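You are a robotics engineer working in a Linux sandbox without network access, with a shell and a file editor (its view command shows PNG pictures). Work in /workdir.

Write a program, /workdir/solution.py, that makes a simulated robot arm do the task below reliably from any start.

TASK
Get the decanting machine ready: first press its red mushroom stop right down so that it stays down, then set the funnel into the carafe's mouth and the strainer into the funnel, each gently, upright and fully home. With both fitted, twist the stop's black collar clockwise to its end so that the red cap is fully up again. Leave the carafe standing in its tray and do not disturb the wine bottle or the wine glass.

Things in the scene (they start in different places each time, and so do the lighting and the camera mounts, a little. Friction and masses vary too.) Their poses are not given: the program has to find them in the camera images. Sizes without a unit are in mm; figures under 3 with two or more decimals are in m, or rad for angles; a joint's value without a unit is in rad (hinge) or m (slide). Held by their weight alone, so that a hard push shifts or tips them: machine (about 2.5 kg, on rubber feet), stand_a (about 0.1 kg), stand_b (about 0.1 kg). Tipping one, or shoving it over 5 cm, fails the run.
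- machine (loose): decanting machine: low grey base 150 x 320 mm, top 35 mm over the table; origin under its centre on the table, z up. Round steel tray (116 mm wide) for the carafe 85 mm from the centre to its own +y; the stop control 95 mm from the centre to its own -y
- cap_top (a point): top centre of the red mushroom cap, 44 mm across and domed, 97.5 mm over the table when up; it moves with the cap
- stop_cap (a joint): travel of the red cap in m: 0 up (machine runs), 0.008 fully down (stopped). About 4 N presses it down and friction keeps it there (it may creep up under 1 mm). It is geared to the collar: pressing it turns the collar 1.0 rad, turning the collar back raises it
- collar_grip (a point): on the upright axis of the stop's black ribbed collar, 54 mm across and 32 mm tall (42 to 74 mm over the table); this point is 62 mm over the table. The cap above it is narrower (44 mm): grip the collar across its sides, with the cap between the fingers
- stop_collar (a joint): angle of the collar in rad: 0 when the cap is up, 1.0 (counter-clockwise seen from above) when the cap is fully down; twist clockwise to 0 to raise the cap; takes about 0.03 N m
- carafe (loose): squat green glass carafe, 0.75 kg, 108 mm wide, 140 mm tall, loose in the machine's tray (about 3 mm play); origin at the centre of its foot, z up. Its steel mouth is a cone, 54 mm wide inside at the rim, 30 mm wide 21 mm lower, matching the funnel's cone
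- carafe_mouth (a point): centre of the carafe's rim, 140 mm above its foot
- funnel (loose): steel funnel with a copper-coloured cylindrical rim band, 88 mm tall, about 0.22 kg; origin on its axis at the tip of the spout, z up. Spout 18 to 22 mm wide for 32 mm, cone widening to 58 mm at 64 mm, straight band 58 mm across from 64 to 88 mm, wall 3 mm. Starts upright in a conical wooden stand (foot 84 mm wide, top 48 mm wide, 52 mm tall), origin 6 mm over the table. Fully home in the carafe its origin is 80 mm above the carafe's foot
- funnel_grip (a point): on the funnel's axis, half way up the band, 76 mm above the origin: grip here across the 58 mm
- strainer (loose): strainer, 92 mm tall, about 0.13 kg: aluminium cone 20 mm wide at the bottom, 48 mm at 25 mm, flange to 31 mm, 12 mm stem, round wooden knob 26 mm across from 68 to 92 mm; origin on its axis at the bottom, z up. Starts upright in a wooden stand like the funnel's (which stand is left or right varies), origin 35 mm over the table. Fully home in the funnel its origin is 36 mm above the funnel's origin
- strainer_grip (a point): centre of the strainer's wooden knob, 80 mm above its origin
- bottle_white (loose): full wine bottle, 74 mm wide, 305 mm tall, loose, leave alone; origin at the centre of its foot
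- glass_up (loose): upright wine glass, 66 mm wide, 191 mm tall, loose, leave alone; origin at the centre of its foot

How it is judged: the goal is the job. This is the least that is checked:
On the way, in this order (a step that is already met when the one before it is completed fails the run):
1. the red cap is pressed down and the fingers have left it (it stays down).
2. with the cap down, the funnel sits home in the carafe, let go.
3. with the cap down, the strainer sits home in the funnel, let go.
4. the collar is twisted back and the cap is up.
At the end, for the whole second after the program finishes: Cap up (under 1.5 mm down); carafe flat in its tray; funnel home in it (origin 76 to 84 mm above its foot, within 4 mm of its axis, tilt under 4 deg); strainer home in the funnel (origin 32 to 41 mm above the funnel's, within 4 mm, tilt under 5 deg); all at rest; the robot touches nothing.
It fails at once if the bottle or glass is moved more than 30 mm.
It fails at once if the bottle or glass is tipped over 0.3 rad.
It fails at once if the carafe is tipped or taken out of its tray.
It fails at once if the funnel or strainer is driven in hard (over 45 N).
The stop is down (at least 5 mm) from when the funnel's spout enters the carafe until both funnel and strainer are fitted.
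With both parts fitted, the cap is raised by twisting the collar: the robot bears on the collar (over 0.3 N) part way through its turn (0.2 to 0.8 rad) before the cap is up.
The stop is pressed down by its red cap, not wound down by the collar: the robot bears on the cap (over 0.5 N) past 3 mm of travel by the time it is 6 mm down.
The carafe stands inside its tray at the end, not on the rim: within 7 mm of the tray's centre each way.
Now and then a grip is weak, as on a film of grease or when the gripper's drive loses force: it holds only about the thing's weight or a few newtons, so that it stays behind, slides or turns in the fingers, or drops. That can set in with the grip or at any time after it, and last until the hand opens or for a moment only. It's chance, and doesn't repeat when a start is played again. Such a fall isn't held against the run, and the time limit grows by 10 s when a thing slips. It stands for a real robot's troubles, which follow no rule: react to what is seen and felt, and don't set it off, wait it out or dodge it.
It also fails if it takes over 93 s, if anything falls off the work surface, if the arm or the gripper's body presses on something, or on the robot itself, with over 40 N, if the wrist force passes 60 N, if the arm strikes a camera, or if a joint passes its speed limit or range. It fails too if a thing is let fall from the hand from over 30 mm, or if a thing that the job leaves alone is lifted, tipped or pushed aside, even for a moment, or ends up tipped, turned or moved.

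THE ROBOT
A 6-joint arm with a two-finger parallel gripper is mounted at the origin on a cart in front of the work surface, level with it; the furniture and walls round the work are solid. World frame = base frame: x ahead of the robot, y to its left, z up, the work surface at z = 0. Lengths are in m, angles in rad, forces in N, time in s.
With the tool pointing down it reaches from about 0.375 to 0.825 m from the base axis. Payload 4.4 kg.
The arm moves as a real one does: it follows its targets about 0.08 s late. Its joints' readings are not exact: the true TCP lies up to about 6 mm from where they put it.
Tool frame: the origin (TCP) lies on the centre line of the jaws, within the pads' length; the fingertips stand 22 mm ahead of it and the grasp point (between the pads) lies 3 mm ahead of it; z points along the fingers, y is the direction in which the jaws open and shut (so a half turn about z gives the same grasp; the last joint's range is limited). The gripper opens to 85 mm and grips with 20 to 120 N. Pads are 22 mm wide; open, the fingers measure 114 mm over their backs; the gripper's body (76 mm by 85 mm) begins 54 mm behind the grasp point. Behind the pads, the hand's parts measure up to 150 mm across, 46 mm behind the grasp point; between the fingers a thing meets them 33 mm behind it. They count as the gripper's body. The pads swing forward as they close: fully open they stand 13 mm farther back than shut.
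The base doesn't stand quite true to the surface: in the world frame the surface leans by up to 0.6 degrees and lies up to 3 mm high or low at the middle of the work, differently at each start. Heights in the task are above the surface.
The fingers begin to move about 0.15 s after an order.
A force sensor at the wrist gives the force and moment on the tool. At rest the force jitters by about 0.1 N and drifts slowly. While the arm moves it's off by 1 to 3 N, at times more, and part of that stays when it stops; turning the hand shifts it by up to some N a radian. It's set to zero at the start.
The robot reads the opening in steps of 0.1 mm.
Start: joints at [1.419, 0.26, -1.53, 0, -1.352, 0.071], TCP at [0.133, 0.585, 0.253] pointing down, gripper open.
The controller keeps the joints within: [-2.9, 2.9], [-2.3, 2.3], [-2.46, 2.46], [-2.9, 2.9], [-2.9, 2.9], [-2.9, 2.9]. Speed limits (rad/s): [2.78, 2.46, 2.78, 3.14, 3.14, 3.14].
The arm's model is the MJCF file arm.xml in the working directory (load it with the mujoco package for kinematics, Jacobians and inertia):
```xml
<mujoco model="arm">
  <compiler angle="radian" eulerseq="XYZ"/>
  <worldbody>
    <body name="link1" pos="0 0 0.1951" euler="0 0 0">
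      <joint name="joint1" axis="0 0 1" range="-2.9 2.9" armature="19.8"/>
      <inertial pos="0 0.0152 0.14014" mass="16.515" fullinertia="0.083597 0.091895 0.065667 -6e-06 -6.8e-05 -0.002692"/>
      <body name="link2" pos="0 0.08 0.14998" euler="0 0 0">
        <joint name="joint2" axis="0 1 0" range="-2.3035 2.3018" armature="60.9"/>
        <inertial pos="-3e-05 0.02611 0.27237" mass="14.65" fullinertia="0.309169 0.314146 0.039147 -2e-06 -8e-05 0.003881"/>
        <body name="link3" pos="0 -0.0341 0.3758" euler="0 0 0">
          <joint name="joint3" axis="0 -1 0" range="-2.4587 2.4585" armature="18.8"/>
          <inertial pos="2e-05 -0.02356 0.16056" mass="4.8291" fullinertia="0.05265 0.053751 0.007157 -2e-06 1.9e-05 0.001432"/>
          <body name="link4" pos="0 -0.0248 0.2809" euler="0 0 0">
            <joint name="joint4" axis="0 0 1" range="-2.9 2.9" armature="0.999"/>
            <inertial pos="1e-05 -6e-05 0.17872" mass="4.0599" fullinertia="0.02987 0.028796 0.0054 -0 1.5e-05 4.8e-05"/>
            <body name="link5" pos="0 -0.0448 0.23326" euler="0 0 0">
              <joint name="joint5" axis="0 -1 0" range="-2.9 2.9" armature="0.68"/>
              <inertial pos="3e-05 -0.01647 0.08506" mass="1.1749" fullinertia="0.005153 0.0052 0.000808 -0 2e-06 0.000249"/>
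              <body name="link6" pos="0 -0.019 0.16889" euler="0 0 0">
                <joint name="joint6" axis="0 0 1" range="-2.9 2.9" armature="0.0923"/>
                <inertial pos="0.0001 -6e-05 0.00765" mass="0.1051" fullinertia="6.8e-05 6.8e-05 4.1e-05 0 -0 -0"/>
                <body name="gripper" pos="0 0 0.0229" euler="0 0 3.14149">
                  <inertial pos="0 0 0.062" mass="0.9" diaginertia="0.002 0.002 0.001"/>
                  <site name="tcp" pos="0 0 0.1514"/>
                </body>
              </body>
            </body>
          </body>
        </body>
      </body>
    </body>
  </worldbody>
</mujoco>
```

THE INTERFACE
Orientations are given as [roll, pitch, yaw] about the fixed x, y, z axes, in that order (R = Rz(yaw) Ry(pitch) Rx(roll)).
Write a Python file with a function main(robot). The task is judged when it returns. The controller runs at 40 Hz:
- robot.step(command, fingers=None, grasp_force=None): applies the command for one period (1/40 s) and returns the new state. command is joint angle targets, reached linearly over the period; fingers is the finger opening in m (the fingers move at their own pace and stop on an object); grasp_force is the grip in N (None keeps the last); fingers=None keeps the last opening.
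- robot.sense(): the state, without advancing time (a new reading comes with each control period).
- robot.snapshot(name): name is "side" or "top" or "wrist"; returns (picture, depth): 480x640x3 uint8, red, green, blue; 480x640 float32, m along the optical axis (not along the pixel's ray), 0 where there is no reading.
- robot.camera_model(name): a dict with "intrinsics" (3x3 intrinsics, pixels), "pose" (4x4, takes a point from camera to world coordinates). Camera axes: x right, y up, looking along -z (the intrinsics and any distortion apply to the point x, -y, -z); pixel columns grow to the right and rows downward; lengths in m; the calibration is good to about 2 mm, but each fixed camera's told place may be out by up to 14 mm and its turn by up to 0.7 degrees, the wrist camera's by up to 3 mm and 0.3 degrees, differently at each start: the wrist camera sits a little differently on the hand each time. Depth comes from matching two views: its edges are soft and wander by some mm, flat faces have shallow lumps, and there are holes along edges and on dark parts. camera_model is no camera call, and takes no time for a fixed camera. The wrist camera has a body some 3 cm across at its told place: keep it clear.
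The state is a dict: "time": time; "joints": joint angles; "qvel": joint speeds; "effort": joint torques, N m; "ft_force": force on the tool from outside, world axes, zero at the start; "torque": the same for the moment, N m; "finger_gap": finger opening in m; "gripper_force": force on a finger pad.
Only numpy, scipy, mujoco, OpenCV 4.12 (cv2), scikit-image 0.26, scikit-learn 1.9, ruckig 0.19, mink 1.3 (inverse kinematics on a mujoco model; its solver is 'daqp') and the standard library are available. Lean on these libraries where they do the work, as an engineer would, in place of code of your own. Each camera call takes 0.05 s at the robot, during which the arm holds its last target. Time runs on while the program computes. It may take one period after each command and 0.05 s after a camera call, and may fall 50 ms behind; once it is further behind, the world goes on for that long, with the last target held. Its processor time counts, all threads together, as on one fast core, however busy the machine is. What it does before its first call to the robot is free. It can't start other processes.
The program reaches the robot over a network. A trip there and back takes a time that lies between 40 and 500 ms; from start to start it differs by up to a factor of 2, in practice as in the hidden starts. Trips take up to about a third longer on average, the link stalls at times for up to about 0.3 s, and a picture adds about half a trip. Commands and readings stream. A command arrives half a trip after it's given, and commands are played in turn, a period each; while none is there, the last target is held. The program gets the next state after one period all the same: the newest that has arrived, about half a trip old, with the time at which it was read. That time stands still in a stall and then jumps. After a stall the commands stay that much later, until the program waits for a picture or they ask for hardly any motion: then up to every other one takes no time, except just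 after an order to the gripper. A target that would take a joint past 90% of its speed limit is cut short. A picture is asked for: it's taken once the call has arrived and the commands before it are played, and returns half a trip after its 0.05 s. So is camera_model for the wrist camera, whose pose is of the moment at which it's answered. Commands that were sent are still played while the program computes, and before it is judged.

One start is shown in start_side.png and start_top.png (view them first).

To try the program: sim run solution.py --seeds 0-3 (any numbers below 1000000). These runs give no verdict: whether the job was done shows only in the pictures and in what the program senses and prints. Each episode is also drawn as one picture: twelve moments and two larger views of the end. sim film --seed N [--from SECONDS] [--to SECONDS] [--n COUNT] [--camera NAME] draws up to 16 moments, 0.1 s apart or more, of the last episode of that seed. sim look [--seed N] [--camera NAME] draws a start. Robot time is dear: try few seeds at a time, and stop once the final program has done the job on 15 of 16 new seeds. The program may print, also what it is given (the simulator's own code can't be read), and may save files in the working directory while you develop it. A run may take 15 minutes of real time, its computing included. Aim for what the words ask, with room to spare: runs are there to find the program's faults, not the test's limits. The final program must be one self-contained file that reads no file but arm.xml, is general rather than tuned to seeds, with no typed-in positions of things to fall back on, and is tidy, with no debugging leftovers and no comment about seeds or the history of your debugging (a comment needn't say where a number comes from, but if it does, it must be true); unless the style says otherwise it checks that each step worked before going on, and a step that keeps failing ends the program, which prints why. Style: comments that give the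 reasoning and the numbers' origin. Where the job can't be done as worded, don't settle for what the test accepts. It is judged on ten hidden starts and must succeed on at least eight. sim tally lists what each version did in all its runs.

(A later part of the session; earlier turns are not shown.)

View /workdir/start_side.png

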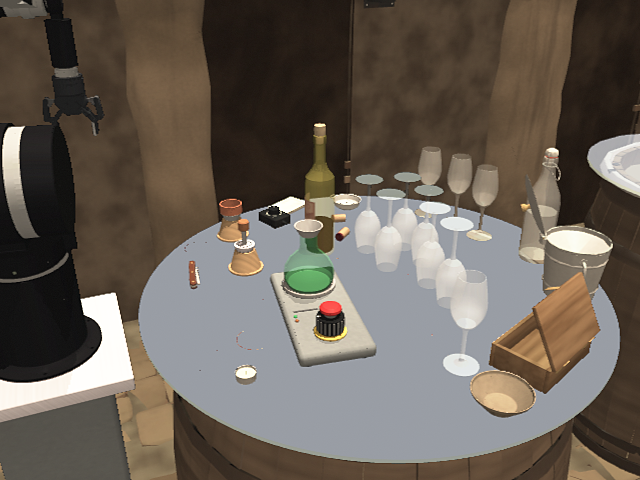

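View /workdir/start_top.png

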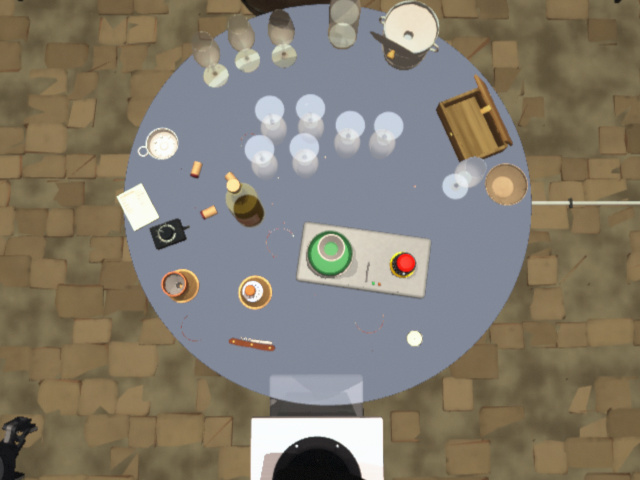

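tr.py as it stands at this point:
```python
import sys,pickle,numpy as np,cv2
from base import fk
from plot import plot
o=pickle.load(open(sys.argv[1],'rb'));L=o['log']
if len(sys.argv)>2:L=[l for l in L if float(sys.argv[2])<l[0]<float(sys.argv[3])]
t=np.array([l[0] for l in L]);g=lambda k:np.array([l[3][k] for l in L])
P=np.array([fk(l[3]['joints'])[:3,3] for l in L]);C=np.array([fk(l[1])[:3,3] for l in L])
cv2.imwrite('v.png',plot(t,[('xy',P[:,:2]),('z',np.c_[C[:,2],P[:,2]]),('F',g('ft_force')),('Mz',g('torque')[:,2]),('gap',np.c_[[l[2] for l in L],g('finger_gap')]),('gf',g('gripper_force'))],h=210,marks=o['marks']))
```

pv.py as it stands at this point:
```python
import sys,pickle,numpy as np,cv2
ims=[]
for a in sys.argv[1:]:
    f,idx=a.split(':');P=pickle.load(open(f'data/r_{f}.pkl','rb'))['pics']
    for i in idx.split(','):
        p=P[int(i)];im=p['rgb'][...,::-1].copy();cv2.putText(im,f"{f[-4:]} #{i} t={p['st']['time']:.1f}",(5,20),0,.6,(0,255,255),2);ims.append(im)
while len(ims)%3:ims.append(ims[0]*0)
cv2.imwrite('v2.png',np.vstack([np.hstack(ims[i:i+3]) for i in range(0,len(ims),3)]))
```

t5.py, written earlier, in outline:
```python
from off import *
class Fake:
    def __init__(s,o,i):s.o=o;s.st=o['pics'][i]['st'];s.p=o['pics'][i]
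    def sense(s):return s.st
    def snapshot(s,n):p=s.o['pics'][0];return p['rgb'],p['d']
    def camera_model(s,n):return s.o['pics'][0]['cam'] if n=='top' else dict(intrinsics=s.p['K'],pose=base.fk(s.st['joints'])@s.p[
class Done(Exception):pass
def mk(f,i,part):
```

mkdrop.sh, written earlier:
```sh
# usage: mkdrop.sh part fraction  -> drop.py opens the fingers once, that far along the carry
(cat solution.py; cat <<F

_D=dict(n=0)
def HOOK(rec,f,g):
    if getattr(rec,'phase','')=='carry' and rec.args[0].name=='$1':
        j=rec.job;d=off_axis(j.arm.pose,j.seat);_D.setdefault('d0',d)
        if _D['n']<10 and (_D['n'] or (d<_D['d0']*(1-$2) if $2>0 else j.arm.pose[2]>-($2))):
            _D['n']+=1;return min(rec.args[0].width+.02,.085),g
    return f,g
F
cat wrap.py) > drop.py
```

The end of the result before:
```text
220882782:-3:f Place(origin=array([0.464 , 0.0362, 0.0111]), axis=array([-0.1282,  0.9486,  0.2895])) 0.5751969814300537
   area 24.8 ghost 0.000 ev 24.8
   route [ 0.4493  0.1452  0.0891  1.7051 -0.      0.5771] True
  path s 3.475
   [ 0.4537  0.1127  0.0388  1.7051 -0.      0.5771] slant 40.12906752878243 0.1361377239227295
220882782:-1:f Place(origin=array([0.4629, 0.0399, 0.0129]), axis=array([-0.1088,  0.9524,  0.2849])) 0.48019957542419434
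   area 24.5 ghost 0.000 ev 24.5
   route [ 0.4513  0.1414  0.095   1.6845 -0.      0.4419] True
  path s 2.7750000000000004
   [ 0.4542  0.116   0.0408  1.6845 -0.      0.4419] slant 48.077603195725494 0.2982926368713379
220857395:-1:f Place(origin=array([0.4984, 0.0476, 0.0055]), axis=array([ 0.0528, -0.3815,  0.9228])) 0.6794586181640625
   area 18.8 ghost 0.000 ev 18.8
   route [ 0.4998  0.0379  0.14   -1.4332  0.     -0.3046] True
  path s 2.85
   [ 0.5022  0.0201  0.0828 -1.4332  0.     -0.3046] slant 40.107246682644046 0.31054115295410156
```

```bash
cd /workdir; sh mkdrop.sh funnel 0.4; sim run drop.py --seeds 13,20;  sh mkdrop.sh strainer 0.3; sim run drop.py --seeds 21,22
```

```text
seed 13: ran (28.01 s, 1.41 s of it while the program computed)
  peaks (forces smoothed over 0.04 s; joint_speed as a share of its limit): {'wrist_N': 18.18, 'joint_speed': 0.52}
  printed:
     10.7 s  stop pressed: the cap is 8.0 mm down
     24.9 s  the funnel fell from the fingers
     26.3 s  the funnel is at [0.597 0.13  0.011], leaning 73 deg
    Stopped: the funnel lies where, or in a way that, the hand cannot grip it.
    data/r_221037829.pkl
seed 20: ran (44.59 s, 1.73 s of it while the program computed)
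  peaks (forces smoothed over 0.04 s; joint_speed as a share of its limit): {'wrist_N': 17.55, 'joint_speed': 0.58}
  printed:
     10.6 s  stop pressed: the cap is 8.1 mm down
     24.9 s  the funnel fell from the fingers
     30.2 s  the funnel is at [ 0.256 -0.056  0.011], leaning 73 deg
    Stopped: the arm cannot reach [ 0.513 -0.063  0.288 -0.123 -0.013 -0.705].
    data/r_221105961.pkl
seed 13 drawn, picture: /workdir/pics/film_30_13.png
seed 20 drawn, picture: /workdir/pics/film_30_20.png
2 run
seed 21: ran (62.68 s, 3.29 s of it while the program computed)
  peaks (forces smoothed over 0.04 s; joint_speed as a share of its limit): {'wrist_N': 16.53, 'joint_speed': 0.54}
  printed:
     10.6 s  stop pressed: the cap is 8.0 mm down
     30.5 s  funnel home: +0.4 mm, leaning 0.8 deg
     41.4 s  the strainer fell from the fingers
     60.7 s  the strainer is at [0.592 0.167 0.033], leaning 101 deg
    Stopped: the strainer lies where, or in a way that, the hand cannot grip it.
    data/r_221333782.pkl
seed 22: ran (38.61 s, 1.77 s of it while the program computed)
  peaks (forces smoothed over 0.04 s; joint_speed as a share of its limit): {'wrist_N': 21.57, 'joint_speed': 0.57}
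  printed:
     10.3 s  stop pressed: the cap is 8.1 mm down
     22.0 s  the funnel fell from the fingers
     24.4 s  the funnel is at [0.451 0.159 0.007], leaning 2 deg
    Stopped: the arm cannot reach [ 0.514 -0.083  0.278 -0.159 -0.006 -0.702].
    data/r_221318653.pkl
seed 21 drawn, picture: /workdir/pics/film_32_21.png
seed 22 drawn, picture: /workdir/pics/film_32_22.png
2 run
```

```bash
cd /workdir; python tr.py data/r_221318653.pkl 15 40; python pv.py 221037829:-1 221105961:-5,-3,-1 221333782:-1 221318653:-5,-4,-3,-1
```

View /workdir/v.png

View /workdir/v2.png

View /workdir/pics/film_32_21.png

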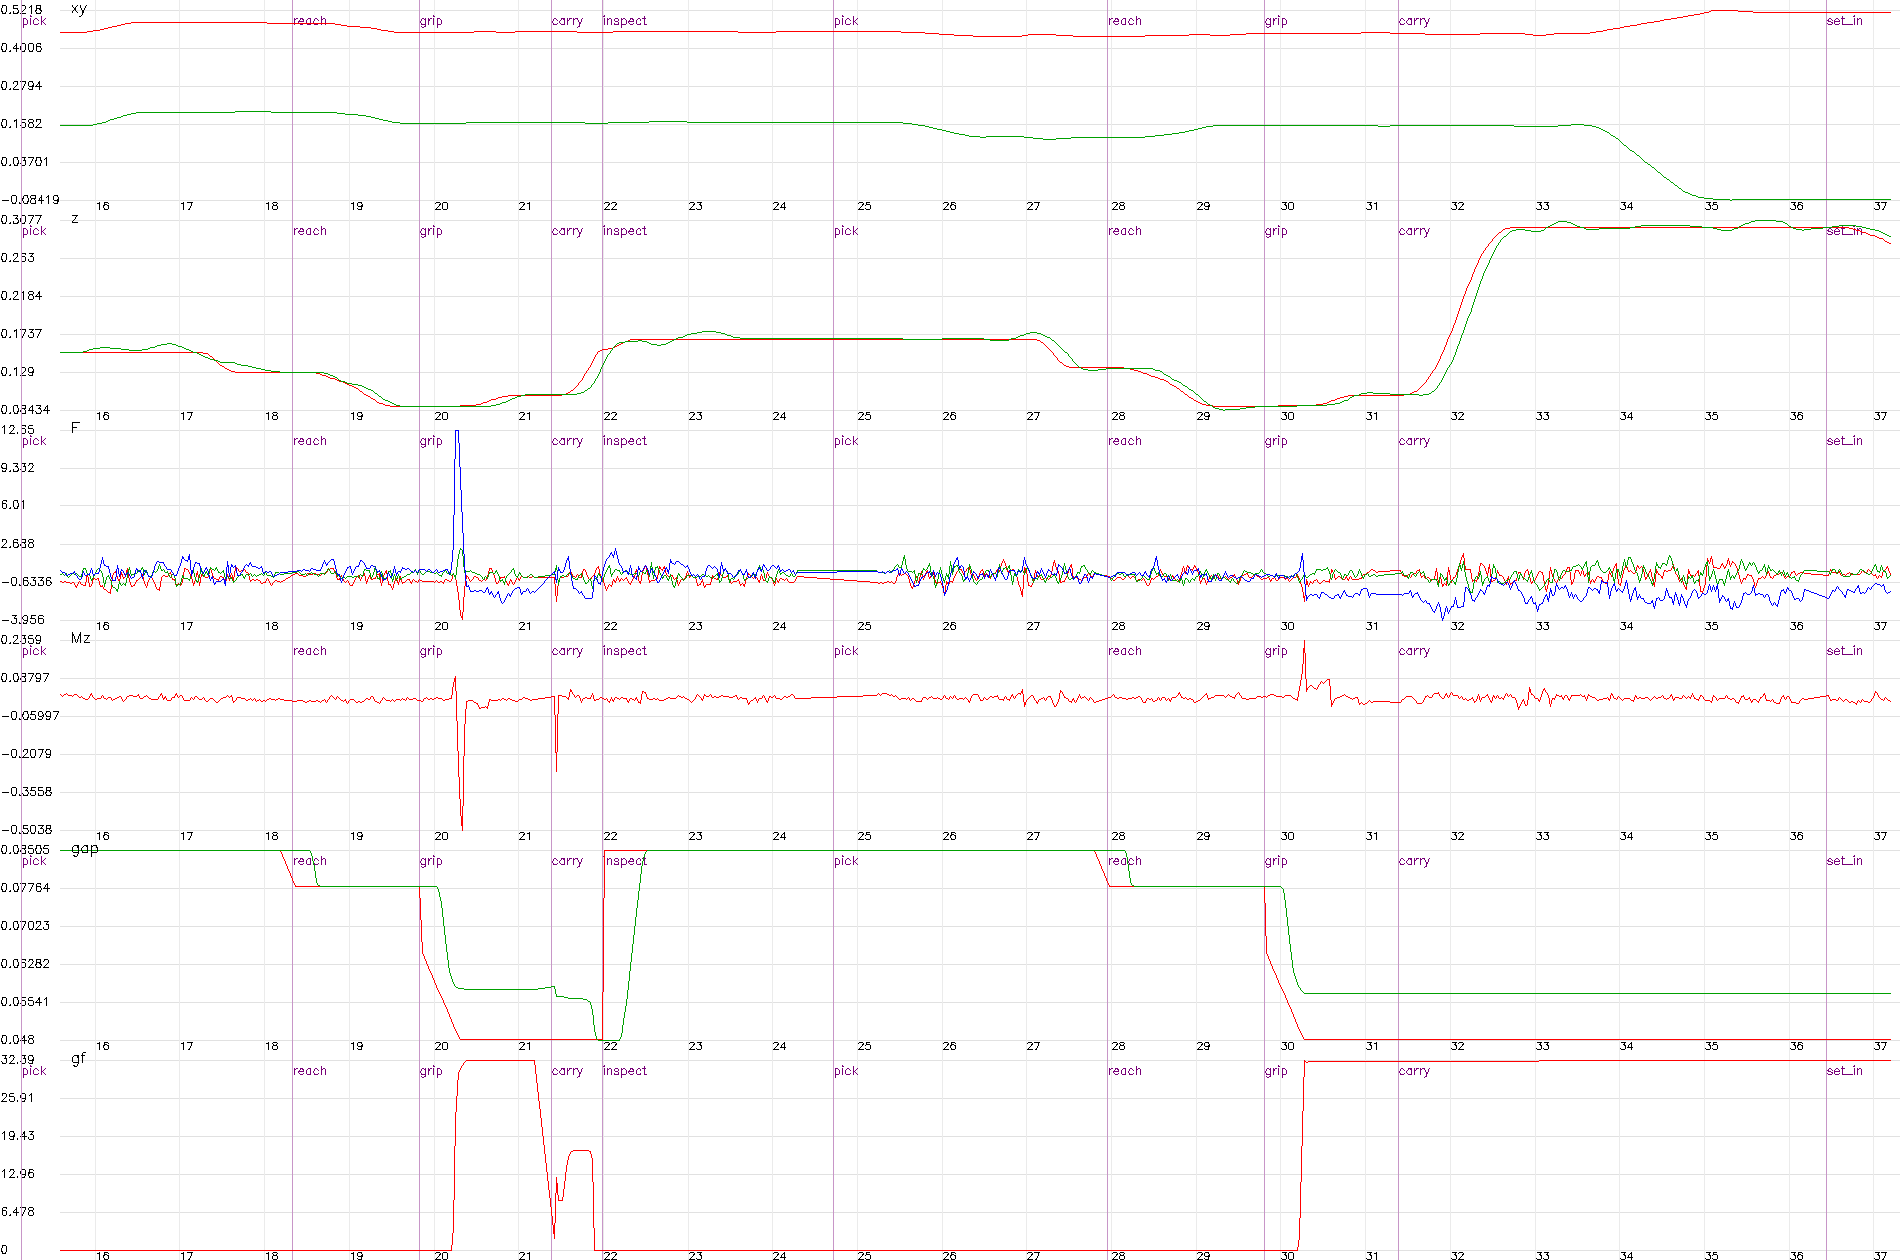

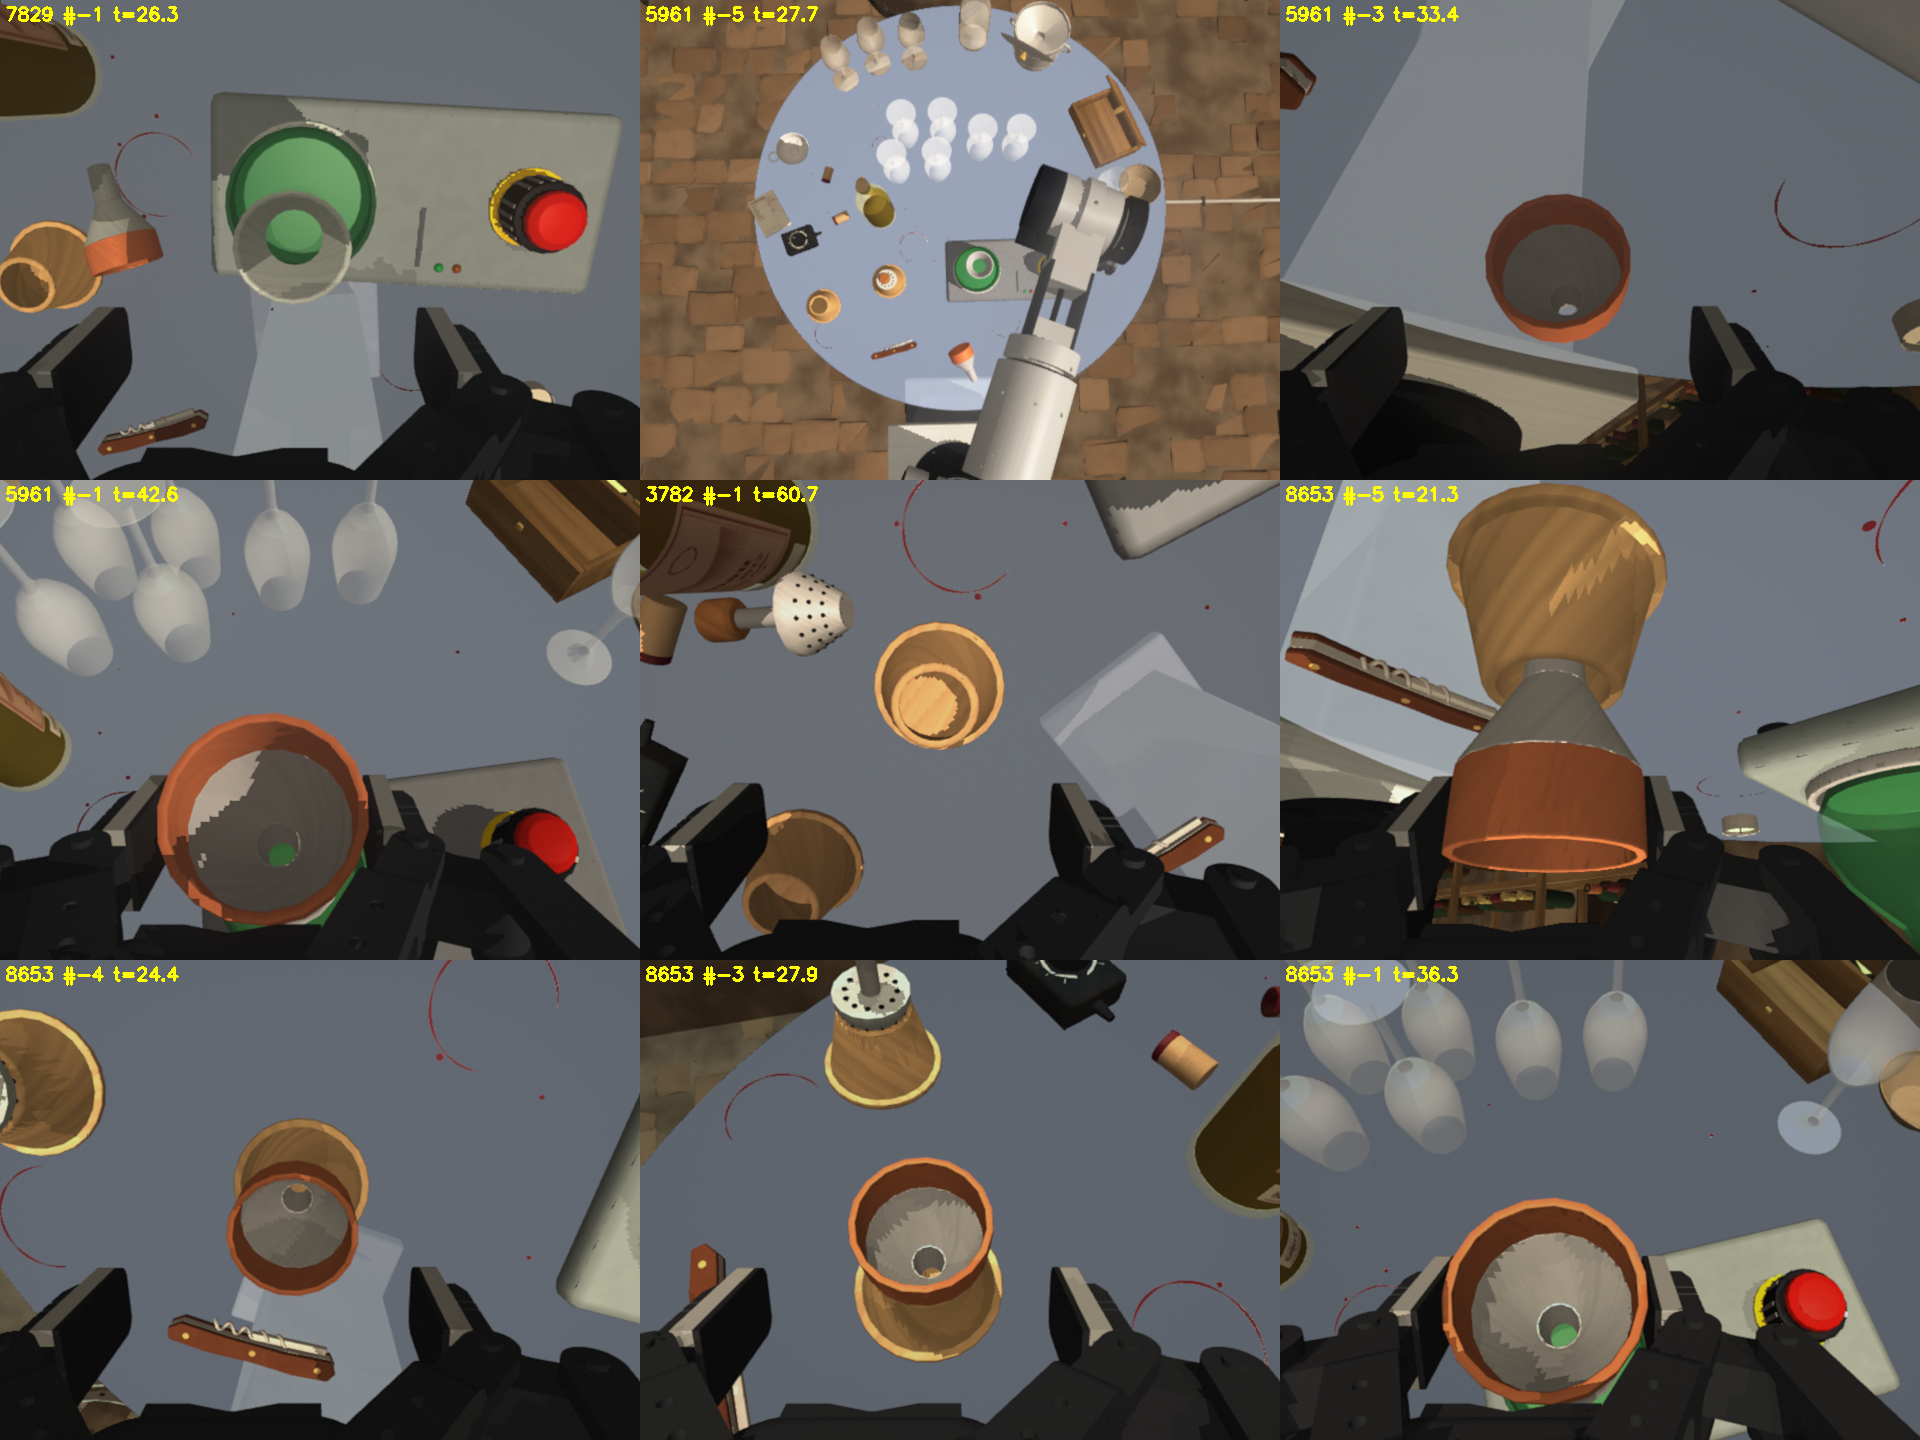

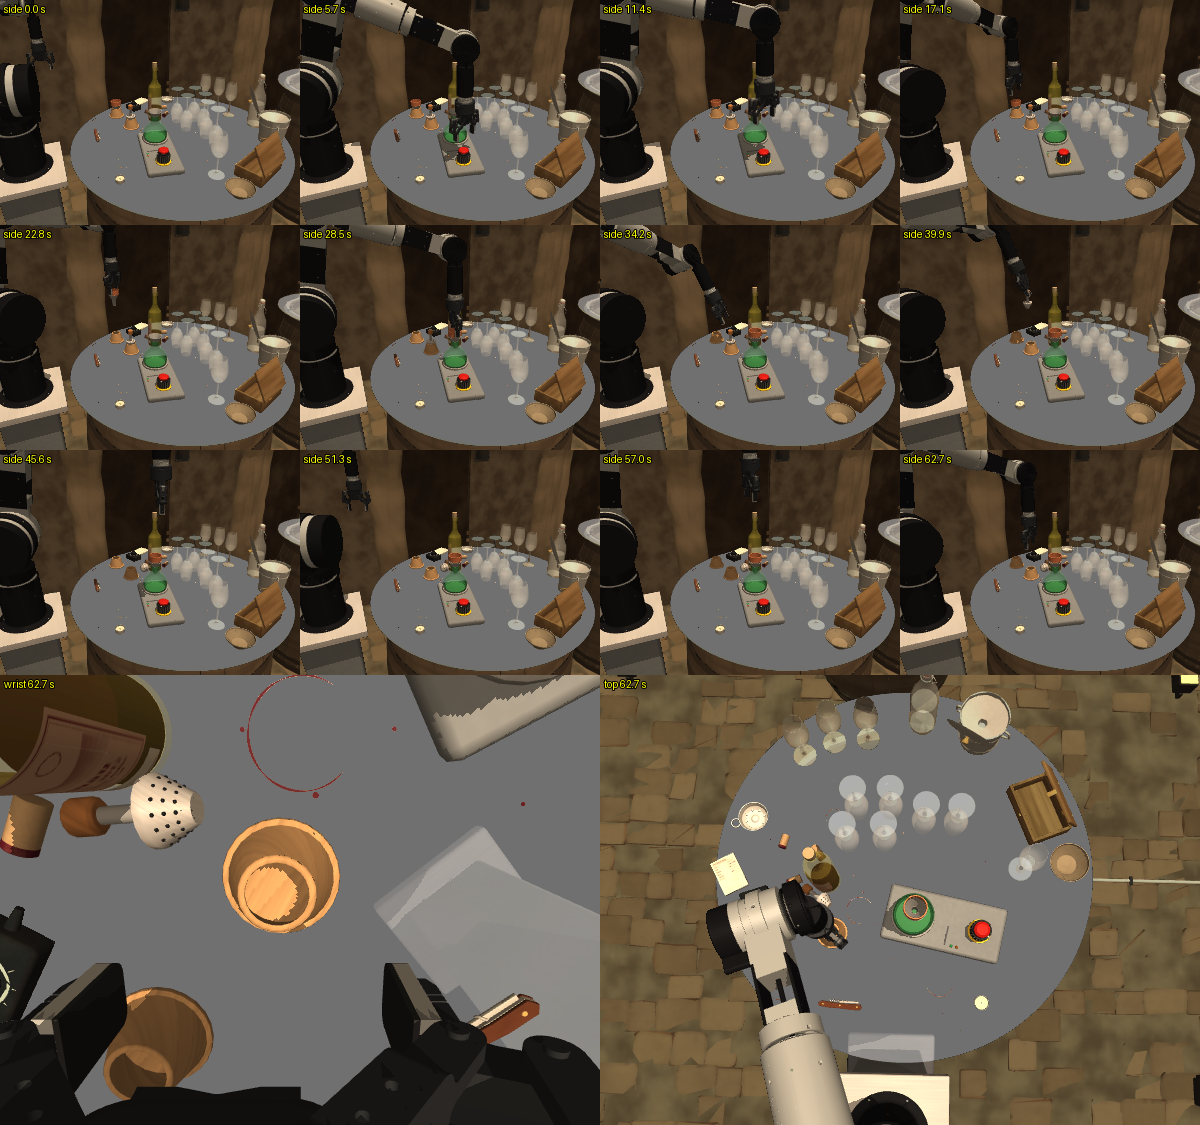

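```bash
cd /workdir; cat > t6.py <<'E'
from t5 import *
for f,i,part in (('221318653',5,FUNNEL),('221333782',5,FUNNEL),('221037829',-1,FUNNEL),('221333782',-1,STRAINER)):
    j,v,H=mk(f,i,part);pl,_=j.inspect(part,H[:2,3],part.in_stand);point=pl.at(part.grip)
    close=v.points[off_axis(v.points,point)<.14];close=close[abs(surface_distance(close,v.eye,part.outline,pl))>5*MM]
    cnt=KDTree(close).query_ball_point(close,4*MM,return_length=True)
    pose=hand_pose(point+part.setback*UP,j.arm.pose[3]) if i>0 else j.grips(part,pl)[0]
    q=transform(np.linalg.inv(hand_frame(pose)),close);d=hand_distance(q,part.width+.02);k=d<.0025
    print(f,k.sum(),np.percentile(cnt,[1,5,10,50]));print(np.c_[q[k]*1e3,cnt[k]][::k.sum()//12+1].round(0))
E
python t6.py
```

```text
221318653 191 [13. 19. 24. 35.]
[[  4.  53. -46.   2.]
 [  9.  52. -84.  31.]
 [  9.  49. -85.  35.]
 [  8. -41. -84.  52.]
 [  8.  51. -84.  32.]
 [  8.  50. -85.  35.]
 [  5. -38. -83.  43.]
 [  3. -37. -84.  30.]
 [ -0. -37. -83.  31.]
 [ -4. -37. -83.  35.]
 [ -6. -38. -84.  40.]
 [-10. -37. -83.  32.]]
221333782 165 [12. 20. 24. 35.]
[[ -0. -47. -43.   1.]
 [ 10.  43. -85.  35.]
 [  9. -45. -84.  32.]
 [ 10.  46. -85.  34.]
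 [  9. -45. -85.  31.]
 [  9.  48. -85.  24.]
 [  8.  49. -84.  18.]
 [  4. -43. -85.  21.]
 [  1. -43. -85.  32.]
 [ -1. -43. -85.  32.]
 [ -5. -43. -85.  33.]
 [ -7. -43. -85.  30.]]
221037829 184 [ 5.  8.  9. 14.]
[[ 13. -52.  13.  17.]
 [ -1. -46.  14.  15.]
 [ 11. -50.   8.  18.]
 [  7. -49.   7.  19.]
 [  3. -49.   6.  13.]
 [ -1. -48.   5.  10.]
 [ -9. -48.   6.  13.]
 [ 12. -53.  -3.  18.]
 [  8. -52.  -4.  16.]
 [  3. -52.  -4.  14.]
 [ -5. -53.  -3.  10.]
 [ -1. -55.  -7.  14.]]
221333782 404 [ 7. 13. 17. 26.]
[[ 13.  18. -32.   2.]
 [ 18.  11. -30.  36.]
 [ 19.   5. -31.  35.]
 [ 17.   0. -28.  35.]
 [ 20.  -5. -29.  34.]
 [  8. -21.  13.  28.]
 [  7. -24.  14.  29.]
 [  7. -26.  13.  27.]
 [  8. -29.  14.  26.]
 [  6. -32.  15.  25.]
 [  4. -35.  17.  28.]
 [  3. -37.  17.  27.]]
```

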